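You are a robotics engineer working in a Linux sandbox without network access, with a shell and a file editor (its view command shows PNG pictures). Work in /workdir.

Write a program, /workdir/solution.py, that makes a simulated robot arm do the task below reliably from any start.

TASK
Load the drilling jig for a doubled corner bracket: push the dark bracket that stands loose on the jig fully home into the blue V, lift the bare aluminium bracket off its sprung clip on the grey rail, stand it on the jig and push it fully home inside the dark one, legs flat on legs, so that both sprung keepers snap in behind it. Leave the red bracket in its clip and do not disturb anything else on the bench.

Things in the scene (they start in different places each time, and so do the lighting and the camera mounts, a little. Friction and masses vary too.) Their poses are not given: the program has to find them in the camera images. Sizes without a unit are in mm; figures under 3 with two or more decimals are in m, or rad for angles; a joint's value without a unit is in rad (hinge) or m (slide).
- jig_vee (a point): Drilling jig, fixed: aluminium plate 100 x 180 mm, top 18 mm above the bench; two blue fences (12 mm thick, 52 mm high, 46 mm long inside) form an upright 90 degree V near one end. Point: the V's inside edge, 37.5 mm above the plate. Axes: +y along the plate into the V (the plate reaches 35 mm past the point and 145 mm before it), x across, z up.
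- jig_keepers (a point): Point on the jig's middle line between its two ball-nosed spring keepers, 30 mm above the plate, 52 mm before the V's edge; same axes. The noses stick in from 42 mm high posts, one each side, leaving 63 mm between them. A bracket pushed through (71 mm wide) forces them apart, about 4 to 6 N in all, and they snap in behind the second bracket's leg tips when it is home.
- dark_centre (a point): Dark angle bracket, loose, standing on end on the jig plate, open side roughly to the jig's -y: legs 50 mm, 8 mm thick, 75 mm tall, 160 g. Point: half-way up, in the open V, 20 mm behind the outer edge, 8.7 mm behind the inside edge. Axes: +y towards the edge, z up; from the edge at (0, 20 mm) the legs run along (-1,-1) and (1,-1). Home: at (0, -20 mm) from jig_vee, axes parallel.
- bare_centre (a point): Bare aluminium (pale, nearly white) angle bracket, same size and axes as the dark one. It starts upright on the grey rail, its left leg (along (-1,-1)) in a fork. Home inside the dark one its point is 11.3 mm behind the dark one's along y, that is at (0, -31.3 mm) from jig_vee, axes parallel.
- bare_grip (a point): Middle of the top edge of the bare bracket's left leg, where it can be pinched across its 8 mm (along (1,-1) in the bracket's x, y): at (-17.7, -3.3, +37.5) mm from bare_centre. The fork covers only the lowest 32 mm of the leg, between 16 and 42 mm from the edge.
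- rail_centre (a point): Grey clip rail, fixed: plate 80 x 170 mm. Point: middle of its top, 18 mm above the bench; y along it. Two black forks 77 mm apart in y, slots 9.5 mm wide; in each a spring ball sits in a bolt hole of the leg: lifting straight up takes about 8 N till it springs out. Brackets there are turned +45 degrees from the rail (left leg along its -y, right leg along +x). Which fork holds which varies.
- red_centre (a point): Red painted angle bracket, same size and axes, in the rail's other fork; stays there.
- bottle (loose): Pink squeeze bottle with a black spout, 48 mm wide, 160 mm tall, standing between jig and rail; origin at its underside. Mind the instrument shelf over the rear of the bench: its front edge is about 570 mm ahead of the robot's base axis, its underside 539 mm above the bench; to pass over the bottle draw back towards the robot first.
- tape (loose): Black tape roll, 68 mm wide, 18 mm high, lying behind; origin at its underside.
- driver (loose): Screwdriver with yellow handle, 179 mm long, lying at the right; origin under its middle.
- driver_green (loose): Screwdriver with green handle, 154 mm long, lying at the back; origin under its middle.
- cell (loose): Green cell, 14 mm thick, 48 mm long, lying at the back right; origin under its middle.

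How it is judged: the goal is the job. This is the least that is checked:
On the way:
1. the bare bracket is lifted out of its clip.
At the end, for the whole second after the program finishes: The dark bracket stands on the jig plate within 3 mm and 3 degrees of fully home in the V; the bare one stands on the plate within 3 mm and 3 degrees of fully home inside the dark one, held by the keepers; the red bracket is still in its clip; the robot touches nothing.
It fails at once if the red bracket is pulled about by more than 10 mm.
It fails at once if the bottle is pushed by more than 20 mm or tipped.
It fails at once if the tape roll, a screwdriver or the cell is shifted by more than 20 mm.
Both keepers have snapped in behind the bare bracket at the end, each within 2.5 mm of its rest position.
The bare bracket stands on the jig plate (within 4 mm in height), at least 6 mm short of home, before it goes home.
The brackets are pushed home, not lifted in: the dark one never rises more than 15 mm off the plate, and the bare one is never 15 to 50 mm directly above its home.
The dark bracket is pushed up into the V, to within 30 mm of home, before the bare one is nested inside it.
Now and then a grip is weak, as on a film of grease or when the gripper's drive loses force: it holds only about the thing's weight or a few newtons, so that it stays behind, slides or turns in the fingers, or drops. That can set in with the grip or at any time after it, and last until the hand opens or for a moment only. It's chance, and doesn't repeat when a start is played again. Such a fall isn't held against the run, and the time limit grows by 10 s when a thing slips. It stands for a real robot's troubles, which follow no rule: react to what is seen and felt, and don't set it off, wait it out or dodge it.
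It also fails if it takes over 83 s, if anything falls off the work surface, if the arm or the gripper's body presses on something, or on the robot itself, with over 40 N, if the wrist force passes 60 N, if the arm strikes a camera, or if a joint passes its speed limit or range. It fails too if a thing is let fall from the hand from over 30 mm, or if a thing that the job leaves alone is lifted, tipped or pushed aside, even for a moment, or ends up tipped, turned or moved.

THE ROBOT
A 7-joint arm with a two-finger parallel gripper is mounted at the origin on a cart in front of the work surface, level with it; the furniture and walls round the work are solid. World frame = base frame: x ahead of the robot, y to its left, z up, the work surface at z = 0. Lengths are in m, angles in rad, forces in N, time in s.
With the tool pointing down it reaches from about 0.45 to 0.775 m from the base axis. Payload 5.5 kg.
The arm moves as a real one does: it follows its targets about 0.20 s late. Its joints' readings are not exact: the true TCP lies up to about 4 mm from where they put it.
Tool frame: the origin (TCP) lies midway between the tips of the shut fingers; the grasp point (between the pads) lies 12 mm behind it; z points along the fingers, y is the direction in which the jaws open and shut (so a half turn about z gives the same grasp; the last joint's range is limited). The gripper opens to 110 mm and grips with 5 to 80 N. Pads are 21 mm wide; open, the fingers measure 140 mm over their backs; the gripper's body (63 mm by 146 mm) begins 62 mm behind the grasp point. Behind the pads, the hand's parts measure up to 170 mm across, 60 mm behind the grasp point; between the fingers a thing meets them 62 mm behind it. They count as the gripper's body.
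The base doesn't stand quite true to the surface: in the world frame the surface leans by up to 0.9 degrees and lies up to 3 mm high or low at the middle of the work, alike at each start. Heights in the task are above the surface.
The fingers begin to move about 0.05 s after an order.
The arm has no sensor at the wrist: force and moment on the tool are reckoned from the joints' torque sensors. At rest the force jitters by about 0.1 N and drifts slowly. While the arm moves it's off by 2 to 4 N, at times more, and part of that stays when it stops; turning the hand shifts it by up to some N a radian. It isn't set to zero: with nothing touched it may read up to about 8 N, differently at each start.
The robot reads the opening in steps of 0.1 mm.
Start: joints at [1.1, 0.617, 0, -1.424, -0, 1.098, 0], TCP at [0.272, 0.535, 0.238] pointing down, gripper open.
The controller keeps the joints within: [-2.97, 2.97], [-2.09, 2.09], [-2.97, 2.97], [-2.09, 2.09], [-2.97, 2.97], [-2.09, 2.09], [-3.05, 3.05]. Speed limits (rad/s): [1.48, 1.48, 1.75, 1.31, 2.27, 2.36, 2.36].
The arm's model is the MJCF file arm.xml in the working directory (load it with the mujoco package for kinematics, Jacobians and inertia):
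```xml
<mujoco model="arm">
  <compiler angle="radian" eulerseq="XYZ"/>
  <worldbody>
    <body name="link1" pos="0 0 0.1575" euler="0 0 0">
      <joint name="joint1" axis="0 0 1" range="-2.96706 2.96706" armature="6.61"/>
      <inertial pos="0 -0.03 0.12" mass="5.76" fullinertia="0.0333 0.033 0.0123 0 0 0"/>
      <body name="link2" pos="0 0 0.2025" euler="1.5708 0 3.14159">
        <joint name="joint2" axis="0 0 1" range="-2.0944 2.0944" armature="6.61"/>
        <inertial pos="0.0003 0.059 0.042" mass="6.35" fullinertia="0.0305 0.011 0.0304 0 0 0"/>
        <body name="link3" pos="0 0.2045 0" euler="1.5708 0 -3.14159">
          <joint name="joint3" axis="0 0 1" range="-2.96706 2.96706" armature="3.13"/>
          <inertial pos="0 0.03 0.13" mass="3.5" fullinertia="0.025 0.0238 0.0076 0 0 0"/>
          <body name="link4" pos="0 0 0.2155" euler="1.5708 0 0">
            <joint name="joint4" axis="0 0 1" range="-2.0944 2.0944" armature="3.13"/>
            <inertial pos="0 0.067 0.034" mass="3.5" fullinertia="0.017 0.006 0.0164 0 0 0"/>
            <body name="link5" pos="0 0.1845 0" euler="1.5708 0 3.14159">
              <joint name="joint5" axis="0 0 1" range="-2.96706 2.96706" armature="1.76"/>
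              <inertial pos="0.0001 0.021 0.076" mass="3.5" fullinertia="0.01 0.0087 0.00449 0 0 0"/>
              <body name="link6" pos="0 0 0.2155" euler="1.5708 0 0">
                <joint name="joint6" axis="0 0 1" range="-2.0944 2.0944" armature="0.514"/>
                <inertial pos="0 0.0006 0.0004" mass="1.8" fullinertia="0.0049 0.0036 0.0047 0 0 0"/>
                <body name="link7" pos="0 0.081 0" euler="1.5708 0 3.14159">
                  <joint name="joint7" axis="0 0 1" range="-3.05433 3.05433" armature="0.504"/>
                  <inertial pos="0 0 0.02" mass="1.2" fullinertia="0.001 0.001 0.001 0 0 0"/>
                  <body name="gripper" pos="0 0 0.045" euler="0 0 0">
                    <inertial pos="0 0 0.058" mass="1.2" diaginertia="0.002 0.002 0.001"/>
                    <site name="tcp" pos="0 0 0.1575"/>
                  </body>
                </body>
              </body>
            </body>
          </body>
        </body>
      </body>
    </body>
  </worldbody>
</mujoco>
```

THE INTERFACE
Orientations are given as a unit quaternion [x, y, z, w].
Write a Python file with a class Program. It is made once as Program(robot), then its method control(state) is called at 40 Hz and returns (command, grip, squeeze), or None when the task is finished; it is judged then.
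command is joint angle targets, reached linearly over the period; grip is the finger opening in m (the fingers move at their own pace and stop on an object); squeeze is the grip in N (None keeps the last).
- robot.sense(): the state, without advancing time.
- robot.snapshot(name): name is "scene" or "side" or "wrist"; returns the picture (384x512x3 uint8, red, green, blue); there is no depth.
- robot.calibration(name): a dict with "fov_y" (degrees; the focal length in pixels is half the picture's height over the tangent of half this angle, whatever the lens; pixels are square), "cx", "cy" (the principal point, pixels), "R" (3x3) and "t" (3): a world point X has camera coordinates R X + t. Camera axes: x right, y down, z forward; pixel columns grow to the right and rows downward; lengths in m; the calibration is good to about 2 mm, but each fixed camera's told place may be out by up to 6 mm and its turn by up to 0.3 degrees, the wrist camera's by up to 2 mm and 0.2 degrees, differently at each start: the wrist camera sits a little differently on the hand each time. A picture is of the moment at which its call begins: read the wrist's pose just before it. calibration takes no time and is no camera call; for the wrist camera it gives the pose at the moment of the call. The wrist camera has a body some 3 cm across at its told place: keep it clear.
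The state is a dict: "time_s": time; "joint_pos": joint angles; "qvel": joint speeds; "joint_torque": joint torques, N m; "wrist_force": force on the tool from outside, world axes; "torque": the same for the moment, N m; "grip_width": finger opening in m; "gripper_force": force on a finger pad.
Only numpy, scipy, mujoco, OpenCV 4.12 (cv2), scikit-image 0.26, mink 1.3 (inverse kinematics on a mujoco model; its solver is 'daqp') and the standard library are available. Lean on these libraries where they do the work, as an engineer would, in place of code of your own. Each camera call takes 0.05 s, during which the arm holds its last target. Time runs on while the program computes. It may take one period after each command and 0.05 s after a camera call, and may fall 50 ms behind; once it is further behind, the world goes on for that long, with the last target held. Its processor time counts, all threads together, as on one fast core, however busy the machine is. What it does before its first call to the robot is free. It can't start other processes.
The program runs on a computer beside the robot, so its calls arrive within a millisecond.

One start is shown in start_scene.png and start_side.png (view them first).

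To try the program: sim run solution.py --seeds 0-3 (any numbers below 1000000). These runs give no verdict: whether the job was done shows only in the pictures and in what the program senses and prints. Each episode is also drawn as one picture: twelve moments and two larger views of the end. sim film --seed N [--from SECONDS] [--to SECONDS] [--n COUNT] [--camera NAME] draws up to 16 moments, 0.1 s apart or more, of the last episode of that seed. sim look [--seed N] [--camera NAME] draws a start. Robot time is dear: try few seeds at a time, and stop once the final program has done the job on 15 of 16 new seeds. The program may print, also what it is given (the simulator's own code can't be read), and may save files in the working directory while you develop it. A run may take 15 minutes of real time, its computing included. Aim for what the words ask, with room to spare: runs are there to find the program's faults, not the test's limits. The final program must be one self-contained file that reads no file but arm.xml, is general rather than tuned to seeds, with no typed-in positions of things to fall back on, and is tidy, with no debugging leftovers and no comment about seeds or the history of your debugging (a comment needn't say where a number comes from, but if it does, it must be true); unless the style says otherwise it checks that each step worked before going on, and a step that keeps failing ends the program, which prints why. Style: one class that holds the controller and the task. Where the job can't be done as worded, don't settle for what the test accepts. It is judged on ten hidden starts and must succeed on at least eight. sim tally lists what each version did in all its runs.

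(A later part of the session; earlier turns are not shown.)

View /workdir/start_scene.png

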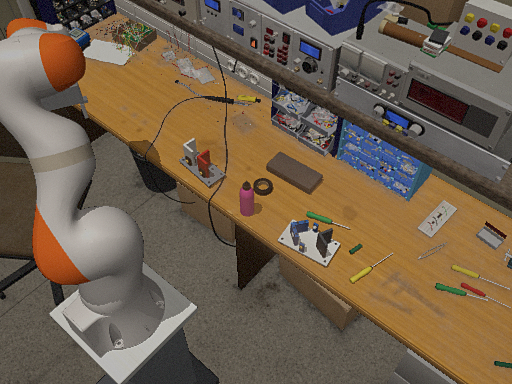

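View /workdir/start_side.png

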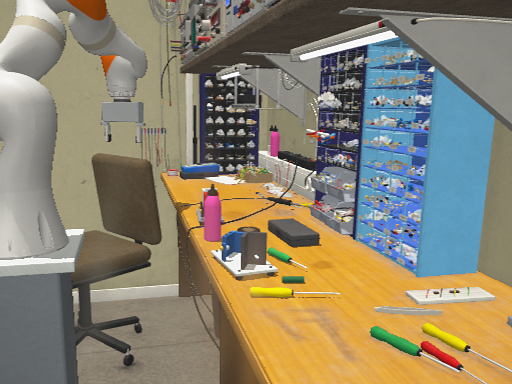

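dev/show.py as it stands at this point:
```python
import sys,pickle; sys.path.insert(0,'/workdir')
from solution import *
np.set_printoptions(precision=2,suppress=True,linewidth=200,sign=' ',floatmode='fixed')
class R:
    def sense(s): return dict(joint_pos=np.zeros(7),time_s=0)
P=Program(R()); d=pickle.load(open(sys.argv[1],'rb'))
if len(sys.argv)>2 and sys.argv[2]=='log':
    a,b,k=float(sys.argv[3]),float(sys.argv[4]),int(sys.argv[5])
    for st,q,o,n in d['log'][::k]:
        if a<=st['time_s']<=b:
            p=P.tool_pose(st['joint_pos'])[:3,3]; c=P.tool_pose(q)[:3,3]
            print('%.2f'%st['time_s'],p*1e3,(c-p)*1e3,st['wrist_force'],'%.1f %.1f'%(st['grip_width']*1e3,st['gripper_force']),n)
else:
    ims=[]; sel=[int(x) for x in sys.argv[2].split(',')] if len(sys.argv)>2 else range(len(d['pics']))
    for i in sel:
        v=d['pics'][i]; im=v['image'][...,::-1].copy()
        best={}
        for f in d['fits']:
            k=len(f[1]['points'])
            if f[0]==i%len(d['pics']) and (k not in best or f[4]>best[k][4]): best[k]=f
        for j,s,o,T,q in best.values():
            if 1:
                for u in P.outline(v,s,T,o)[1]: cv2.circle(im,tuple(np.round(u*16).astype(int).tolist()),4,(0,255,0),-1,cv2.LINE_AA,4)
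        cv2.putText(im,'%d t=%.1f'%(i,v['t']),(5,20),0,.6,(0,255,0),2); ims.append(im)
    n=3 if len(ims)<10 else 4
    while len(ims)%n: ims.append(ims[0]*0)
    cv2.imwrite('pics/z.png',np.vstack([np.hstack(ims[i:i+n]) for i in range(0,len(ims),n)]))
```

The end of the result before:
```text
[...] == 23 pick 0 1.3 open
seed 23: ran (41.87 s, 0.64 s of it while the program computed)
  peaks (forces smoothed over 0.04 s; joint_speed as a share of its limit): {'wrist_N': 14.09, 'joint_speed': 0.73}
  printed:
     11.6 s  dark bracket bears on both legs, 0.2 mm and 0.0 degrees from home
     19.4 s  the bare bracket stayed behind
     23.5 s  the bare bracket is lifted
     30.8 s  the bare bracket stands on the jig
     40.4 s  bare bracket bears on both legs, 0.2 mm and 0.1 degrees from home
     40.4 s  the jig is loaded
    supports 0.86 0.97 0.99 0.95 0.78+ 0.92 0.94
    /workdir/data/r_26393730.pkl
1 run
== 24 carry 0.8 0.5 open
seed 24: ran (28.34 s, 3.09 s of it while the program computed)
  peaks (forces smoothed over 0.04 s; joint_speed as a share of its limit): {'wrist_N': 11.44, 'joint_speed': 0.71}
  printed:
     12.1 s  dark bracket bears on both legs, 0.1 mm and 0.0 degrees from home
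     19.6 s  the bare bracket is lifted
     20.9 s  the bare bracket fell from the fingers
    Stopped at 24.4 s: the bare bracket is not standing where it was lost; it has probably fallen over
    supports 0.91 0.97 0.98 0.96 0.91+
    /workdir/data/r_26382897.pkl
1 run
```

```bash
cd /workdir; python dev/show.py data/r_26382897.pkl 8,9,10,-3,-2,-1
```

View /workdir/pics/z.png

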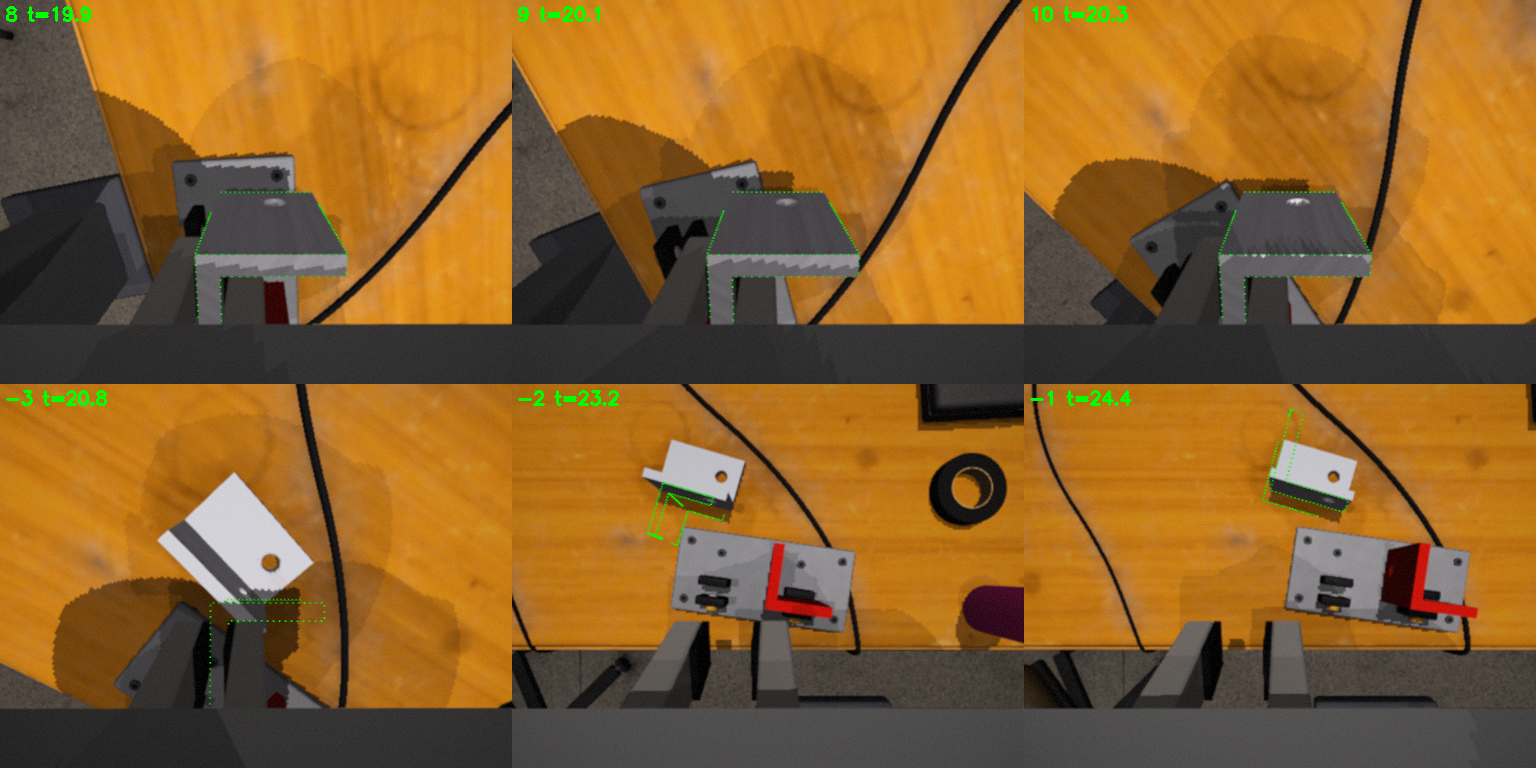

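```bash
cd /workdir; rm -f o1 o2 o3 o4 dev_run.py; sim run solution.py --seeds 100-107
```

```text
seed 100: ran (35.46 s, 0.43 s of it while the program computed)
  peaks (forces smoothed over 0.04 s; joint_speed as a share of its limit): {'wrist_N': 16.07, 'joint_speed': 0.74}
  printed:
     10.9 s  dark bracket bears on both legs, 0.3 mm and 0.1 degrees from home
     18.8 s  the bare bracket is lifted
     25.9 s  the bare bracket stands on the jig
     34.1 s  bare bracket bears on both legs, 0.2 mm and 0.1 degrees from home
     34.1 s  the jig is loaded
seed 101: ran (37.92 s, 0.69 s of it while the program computed)
  peaks (forces smoothed over 0.04 s; joint_speed as a share of its limit): {'wrist_N': 15.07, 'joint_speed': 0.73}
  printed:
     11.9 s  dark bracket bears on both legs, 0.0 mm and 0.1 degrees from home
     19.5 s  the bare bracket is lifted
     28.4 s  the bare bracket stands on the jig
     36.5 s  bare bracket bears on both legs, 0.2 mm and 0.1 degrees from home
     36.5 s  the jig is loaded
seed 102: ran (36.73 s, 0.53 s of it while the program computed)
  peaks (forces smoothed over 0.04 s; joint_speed as a share of its limit): {'wrist_N': 13.97, 'joint_speed': 0.74}
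  printed:
     11.9 s  dark bracket bears on both legs, 0.2 mm and 0.1 degrees from home
     19.4 s  the bare bracket is lifted
     27.0 s  the bare bracket stands on the jig
     35.3 s  bare bracket bears on both legs, 0.3 mm and 0.1 degrees from home
     35.3 s  the jig is loaded
seed 103: ran (38.82 s, 0.47 s of it while the program computed)
  peaks (forces smoothed over 0.04 s; joint_speed as a share of its limit): {'wrist_N': 12.15, 'joint_speed': 0.74}
  printed:
     12.6 s  dark bracket bears on both legs, 0.1 mm and 0.1 degrees from home
     20.3 s  the bare bracket is lifted
     28.8 s  the bare bracket stands on the jig
     37.4 s  bare bracket bears on both legs, 0.3 mm and 0.0 degrees from home
     37.4 s  the jig is loaded
seed 104: ran (36.89 s, 0.59 s of it while the program computed)
  peaks (forces smoothed over 0.04 s; joint_speed as a share of its limit): {'wrist_N': 12.58, 'joint_speed': 0.74}
  printed:
     12.2 s  dark bracket bears on both legs, 0.2 mm and 0.1 degrees from home
     19.9 s  the bare bracket is lifted
     26.8 s  the bare bracket stands on the jig
     35.5 s  bare bracket bears on both legs, 0.3 mm and 0.0 degrees from home
     35.5 s  the jig is loaded
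seed 105: ran (36.82 s, 0.47 s of it while the program computed)
  peaks (forces smoothed over 0.04 s; joint_speed as a share of its limit): {'wrist_N': 15.15, 'joint_speed': 0.74}
  printed:
     11.0 s  dark bracket bears on both legs, 0.3 mm and 0.0 degrees from home
     18.7 s  the bare bracket is lifted
     26.8 s  the bare bracket stands on the jig
     35.5 s  bare bracket bears on both legs, 0.3 mm and 0.1 degrees from home
     35.5 s  the jig is loaded
seed 106: ran (38.04 s, 0.57 s of it while the program computed)
  peaks (forces smoothed over 0.04 s; joint_speed as a share of its limit): {'wrist_N': 12.92, 'joint_speed': 0.73}
  printed:
     12.3 s  dark bracket bears on both legs, 0.3 mm and 0.1 degrees from home
     20.1 s  the bare bracket is lifted
     28.0 s  the bare bracket stands on the jig
     36.7 s  bare bracket bears on both legs, 0.2 mm and 0.1 degrees from home
     36.7 s  the jig is loaded
seed 107: ran (36.51 s, 0.56 s of it while the program computed)
  peaks (forces smoothed over 0.04 s; joint_speed as a share of its limit): {'wrist_N': 13.28, 'joint_speed': 0.74}
  printed:
     11.2 s  dark bracket bears on both legs, 0.2 mm and 0.0 degrees from home
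     19.1 s  the bare bracket is lifted
     26.7 s  the bare bracket stands on the jig
     35.1 s  bare bracket bears on both legs, 0.3 mm and 0.1 degrees from home
     35.1 s  the jig is loaded
seed 100 drawn, picture: /workdir/pics/film_47_100.png
seed 101 drawn, picture: /workdir/pics/film_47_101.png
seed 102 drawn, picture: /workdir/pics/film_47_102.png
seed 103 drawn, picture: /workdir/pics/film_47_103.png
seed 104 drawn, picture: /workdir/pics/film_47_104.png
seed 105 drawn, picture: /workdir/pics/film_47_105.png
seed 106 drawn, picture: /workdir/pics/film_47_106.png
seed 107 drawn, picture: /workdir/pics/film_47_107.png
8 run
```

```bash
cd /workdir; sim run solution.py --seeds 108-115 | grep -v drawn; cat > dev/fin.py <<'E'
import cv2,glob,numpy as np,sys
for k,r in enumerate((range(100,108),range(108,116))):
    rows=[]
    for s in r:
        im=cv2.imread(sorted(glob.glob(f'pics/film_*_{s}.png'))[-1]); z=lambda a:cv2.resize(a,(330,250),interpolation=cv2.INTER_CUBIC)
        t=np.hstack([z(im[70:170,90:222]),z(im[450+70:450+170,990:1122]),z(im[675:925,130:460])]); cv2.putText(t,str(s),(5,20),0,.7,(0,255,0),2); rows.append(t)
    cv2.imwrite(f'pics/fin{k}.png',np.vstack([np.hstack(rows[i:i+2]) for i in range(0,8,2)]))
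E
python dev/fin.py
```

View /workdir/pics/fin0.png

View /workdir/pics/fin1.png

```text
seed 108: ran (37.84 s, 0.49 s of it while the program computed)
  peaks (forces smoothed over 0.04 s; joint_speed as a share of its limit): {'wrist_N': 13.76, 'joint_speed': 0.74}
  printed:
     11.8 s  dark bracket bears on both legs, 0.2 mm and 0.0 degrees from home
     19.8 s  the bare bracket is lifted
     27.9 s  the bare bracket stands on the jig
     36.4 s  bare bracket bears on both legs, 0.3 mm and 0.1 degrees from home
     36.4 s  the jig is loaded
seed 109: ran (40.61 s, 0.63 s of it while the program computed)
  peaks (forces smoothed over 0.04 s; joint_speed as a share of its limit): {'wrist_N': 11.74, 'joint_speed': 0.74}
  printed:
     12.7 s  dark bracket bears on both legs, 0.3 mm and 0.1 degrees from home
     20.6 s  the bare bracket is lifted
     30.5 s  the bare bracket stands on the jig
     39.2 s  bare bracket bears on both legs, 0.4 mm and 0.1 degrees from home
     39.2 s  the jig is loaded
seed 110: ran (37.63 s, 0.48 s of it while the program computed)
  peaks (forces smoothed over 0.04 s; joint_speed as a share of its limit): {'wrist_N': 11.96, 'joint_speed': 0.74}
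  printed:
     12.3 s  dark bracket bears on both legs, 0.3 mm and 0.0 degrees from home
     19.9 s  the bare bracket is lifted
     28.1 s  the bare bracket stands on the jig
     36.3 s  bare bracket bears on both legs, 0.3 mm and 0.1 degrees from home
     36.3 s  the jig is loaded
seed 111: ran (36.49 s, 0.49 s of it while the program computed)
  peaks (forces smoothed over 0.04 s; joint_speed as a share of its limit): {'wrist_N': 12.37, 'joint_speed': 0.74}
  printed:
     11.3 s  dark bracket bears on both legs, 0.3 mm and 0.0 degrees from home
     18.9 s  the bare bracket is lifted
     26.5 s  the bare bracket stands on the jig
     35.1 s  bare bracket bears on both legs, 0.4 mm and 0.1 degrees from home
     35.1 s  the jig is loaded
seed 112: ran (37.9 s, 0.55 s of it while the program computed)
  peaks (forces smoothed over 0.04 s; joint_speed as a share of its limit): {'wrist_N': 15.56, 'joint_speed': 0.74}
  printed:
     12.1 s  dark bracket bears on both legs, 0.4 mm and 0.1 degrees from home
     19.8 s  the bare bracket is lifted
     28.3 s  the bare bracket stands on the jig
     36.5 s  bare bracket bears on both legs, 0.4 mm and 0.1 degrees from home
     36.5 s  the jig is loaded
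seed 113: ran (35.77 s, 0.44 s of it while the program computed)
  peaks (forces smoothed over 0.04 s; joint_speed as a share of its limit): {'wrist_N': 14.96, 'joint_speed': 0.73}
  printed:
     11.7 s  dark bracket bears on both legs, 0.1 mm and 0.1 degrees from home
     19.0 s  the bare bracket is lifted
     26.0 s  the bare bracket stands on the jig
     34.4 s  bare bracket bears on both legs, 0.3 mm and 0.1 degrees from home
     34.4 s  the jig is loaded
seed 114: ran (37.18 s, 0.38 s of it while the program computed)
  peaks (forces smoothed over 0.04 s; joint_speed as a share of its limit): {'wrist_N': 14.62, 'joint_speed': 0.73}
  printed:
     12.4 s  dark bracket bears on both legs, 0.1 mm and 0.0 degrees from home
     19.6 s  the bare bracket is lifted
     27.6 s  the bare bracket stands on the jig
     35.8 s  bare bracket bears on both legs, 0.3 mm and 0.1 degrees from home
     35.8 s  the jig is loaded
seed 115: ran (39.51 s, 0.53 s of it while the program computed)
  peaks (forces smoothed over 0.04 s; joint_speed as a share of its limit): {'wrist_N': 14.01, 'joint_speed': 0.73}
  printed:
     13.2 s  dark bracket bears on both legs, 0.3 mm and 0.0 degrees from home
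     21.1 s  the bare bracket is lifted
     29.6 s  the bare bracket stands on the jig
     38.1 s  bare bracket bears on both legs, 0.4 mm and 0.0 degrees from home
     38.1 s  the jig is loaded
8 run
```

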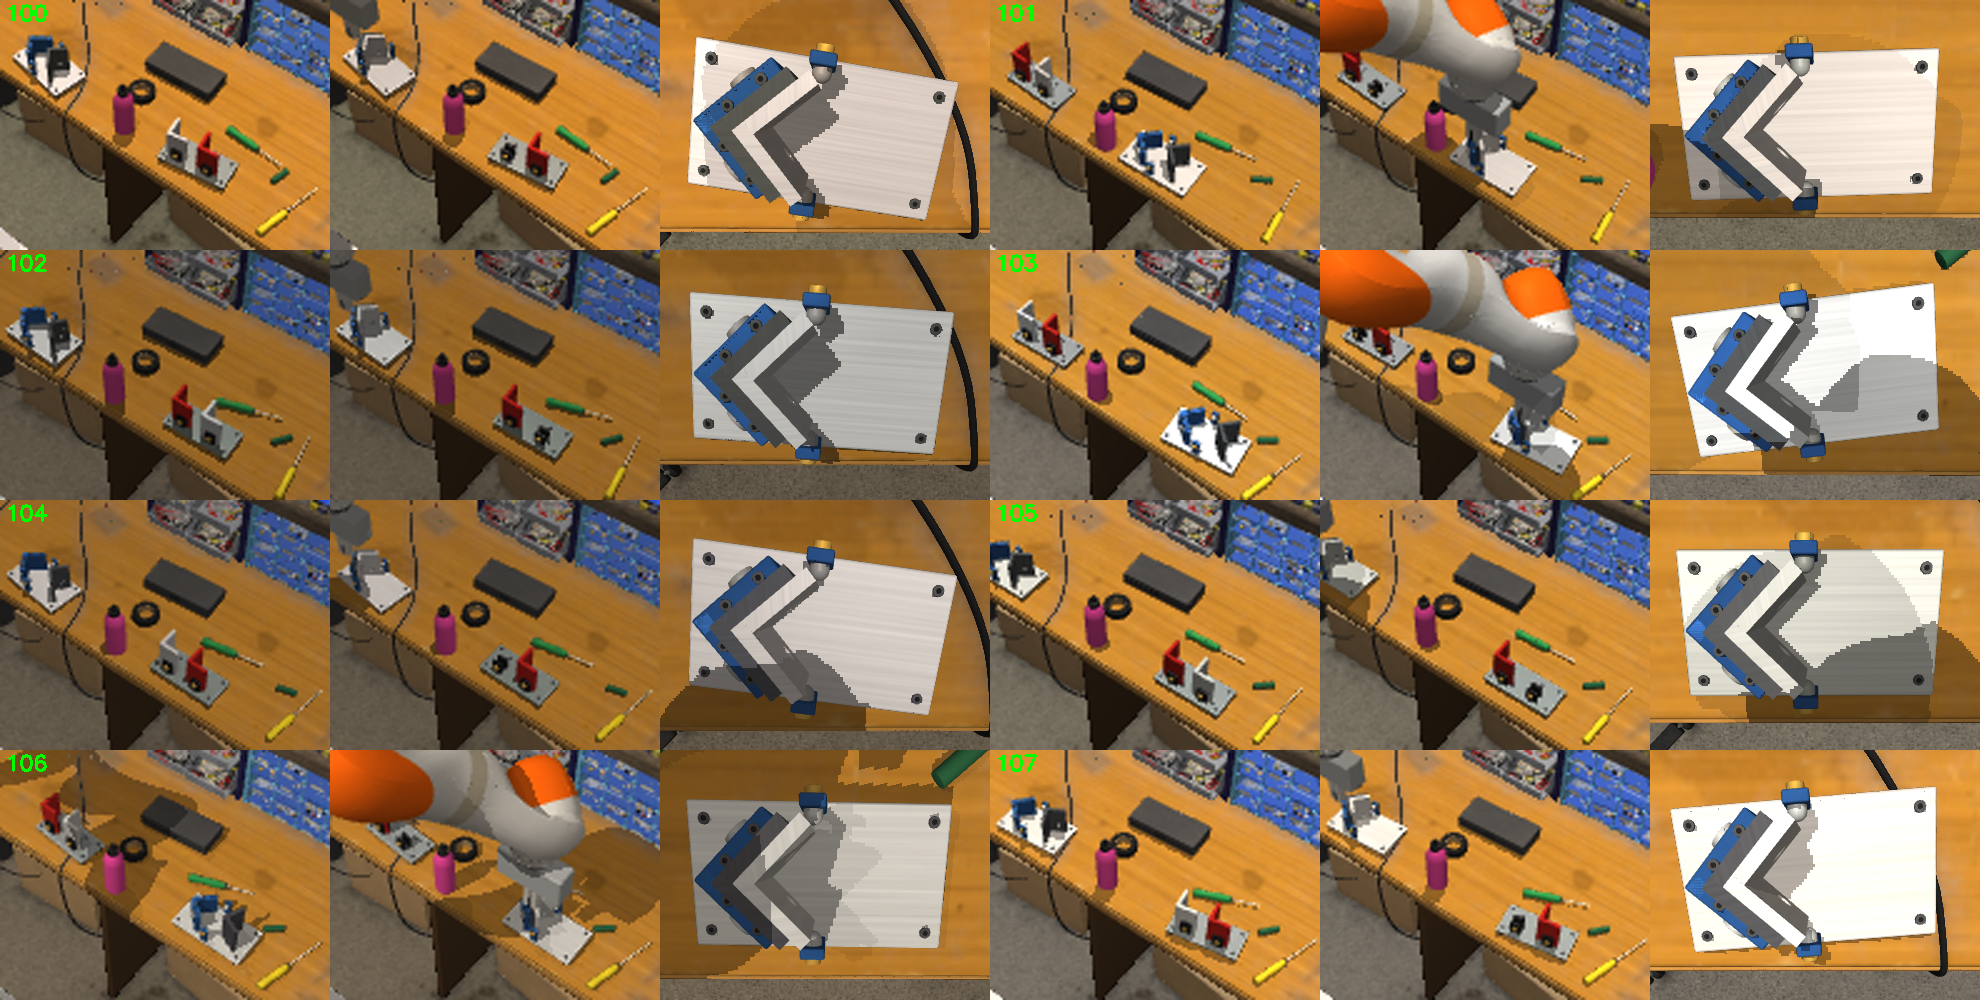

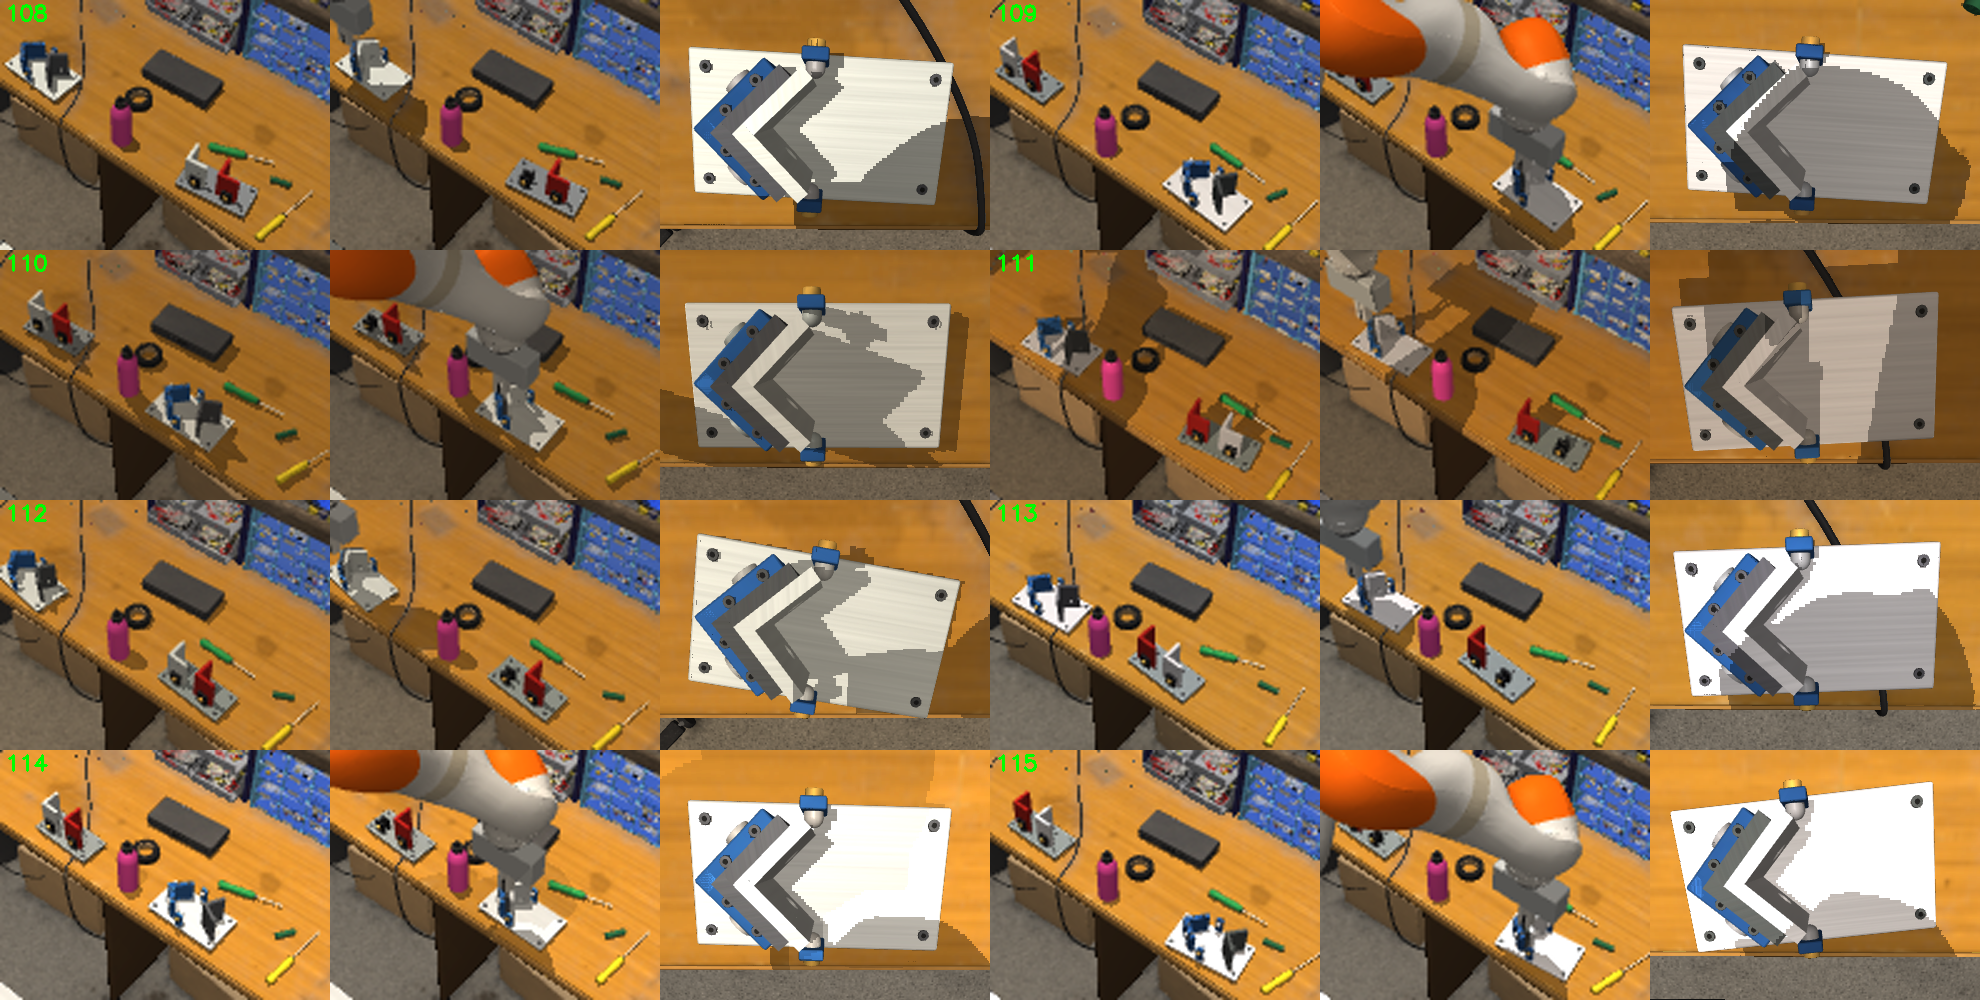

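```bash
cd /workdir; sim tally solution.py | tail -8; grep -nE "seed|pickle|open\(|print\(|TODO" solution.py; wc -l solution.py; rm -rf __pycache__ dev/__pycache__; ls
```

```text
version 16, dev_inj_20_pick_0.py: 1 runs, on seeds 20; peak wrist force 13 N, highest fall 0 mm, largest shift of a thing to be left alone 0 mm
version 17, dev_inj_16_pick_0.py: 1 runs, on seeds 16; peak wrist force 14 N, highest fall 0 mm, largest shift of a thing to be left alone 0 mm
version 18, dev_inj_21_carry_1.1.py: 1 runs, on seeds 21; peak wrist force 14 N, highest fall 5 mm, largest shift of a thing to be left alone 0 mm
version 19, dev_inj_22_carry_2.9.py: 1 runs, on seeds 22; peak wrist force 13 N, highest fall 2 mm, largest shift of a thing to be left alone 0 mm
version 20, dev_inj_16_carry_1.7.py: 1 runs, on seeds 16; peak wrist force 14 N, highest fall 2 mm, largest shift of a thing to be left alone 0 mm
version 21, dev_inj_24_carry_0.8.py: 1 runs, on seeds 24; peak wrist force 11 N, highest fall 5 mm, largest shift of a thing to be left alone 0 mm
version 22, dev_inj_23_pick_0.py: 1 runs, on seeds 23; peak wrist force 14 N, highest fall 0 mm, largest shift of a thing to be left alone 0 mm
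version 23, solution.py as it stands: 16 runs, on seeds 100-115; peak wrist force 16 N, highest fall 0 mm, largest shift of a thing to be left alone 0 mm
172:            print(f"Stopped at {state['time_s']:.1f} s: {reason}")
177:        print(f"{self.state['time_s']:5.1f} s  {text}")
446:    def solve(self, T, seed):
447:        self.arm.update(seed)
730 solution.py
arm.xml
data
dev
pics
solution.py
start_scene.png
start_side.png
```

```bash
cd /workdir; sim tally | head -18
```

```text
versions 1-11: 28 runs
version 12, dev_inj_18_carry_2.3.py: 1 runs, on seeds 18; peak wrist force 15 N, highest fall 6 mm, largest shift of a thing to be left alone 0 mm
version 13, dev_inj_19_carry_3.3.py: 1 runs, on seeds 19; peak wrist force 13 N, highest fall 8 mm, largest shift of a thing to be left alone 1 mm
version 14, dev_inj_22_carry_2.9.py: 1 runs, on seeds 22; peak wrist force 3 N, highest fall 0 mm, largest shift of a thing to be left alone 0 mm
version 15, dev_inj_21_carry_1.0.py: 1 runs, on seeds 21; peak wrist force 14 N, highest fall 0 mm, largest shift of a thing to be left alone 0 mm
version 16, dev_inj_20_pick_0.py: 1 runs, on seeds 20; peak wrist force 13 N, highest fall 0 mm, largest shift of a thing to be left alone 0 mm
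version 17, dev_inj_16_pick_0.py: 1 runs, on seeds 16; peak wrist force 14 N, highest fall 0 mm, largest shift of a thing to be left alone 0 mm
version 18, dev_inj_21_carry_1.1.py: 1 runs, on seeds 21; peak wrist force 14 N, highest fall 5 mm, largest shift of a thing to be left alone 0 mm
version 19, dev_inj_22_carry_2.9.py: 1 runs, on seeds 22; peak wrist force 13 N, highest fall 2 mm, largest shift of a thing to be left alone 0 mm
version 20, dev_inj_16_carry_1.7.py: 1 runs, on seeds 16; peak wrist force 14 N, highest fall 2 mm, largest shift of a thing to be left alone 0 mm
version 21, dev_inj_24_carry_0.8.py: 1 runs, on seeds 24; peak wrist force 11 N, highest fall 5 mm, largest shift of a thing to be left alone 0 mm
version 22, dev_inj_23_pick_0.py: 1 runs, on seeds 23; peak wrist force 14 N, highest fall 0 mm, largest shift of a thing to be left alone 0 mm
version 23, solution.py as it stands: 16 runs, on seeds 100-115; peak wrist force 16 N, highest fall 0 mm, largest shift of a thing to be left alone 0 mm
```

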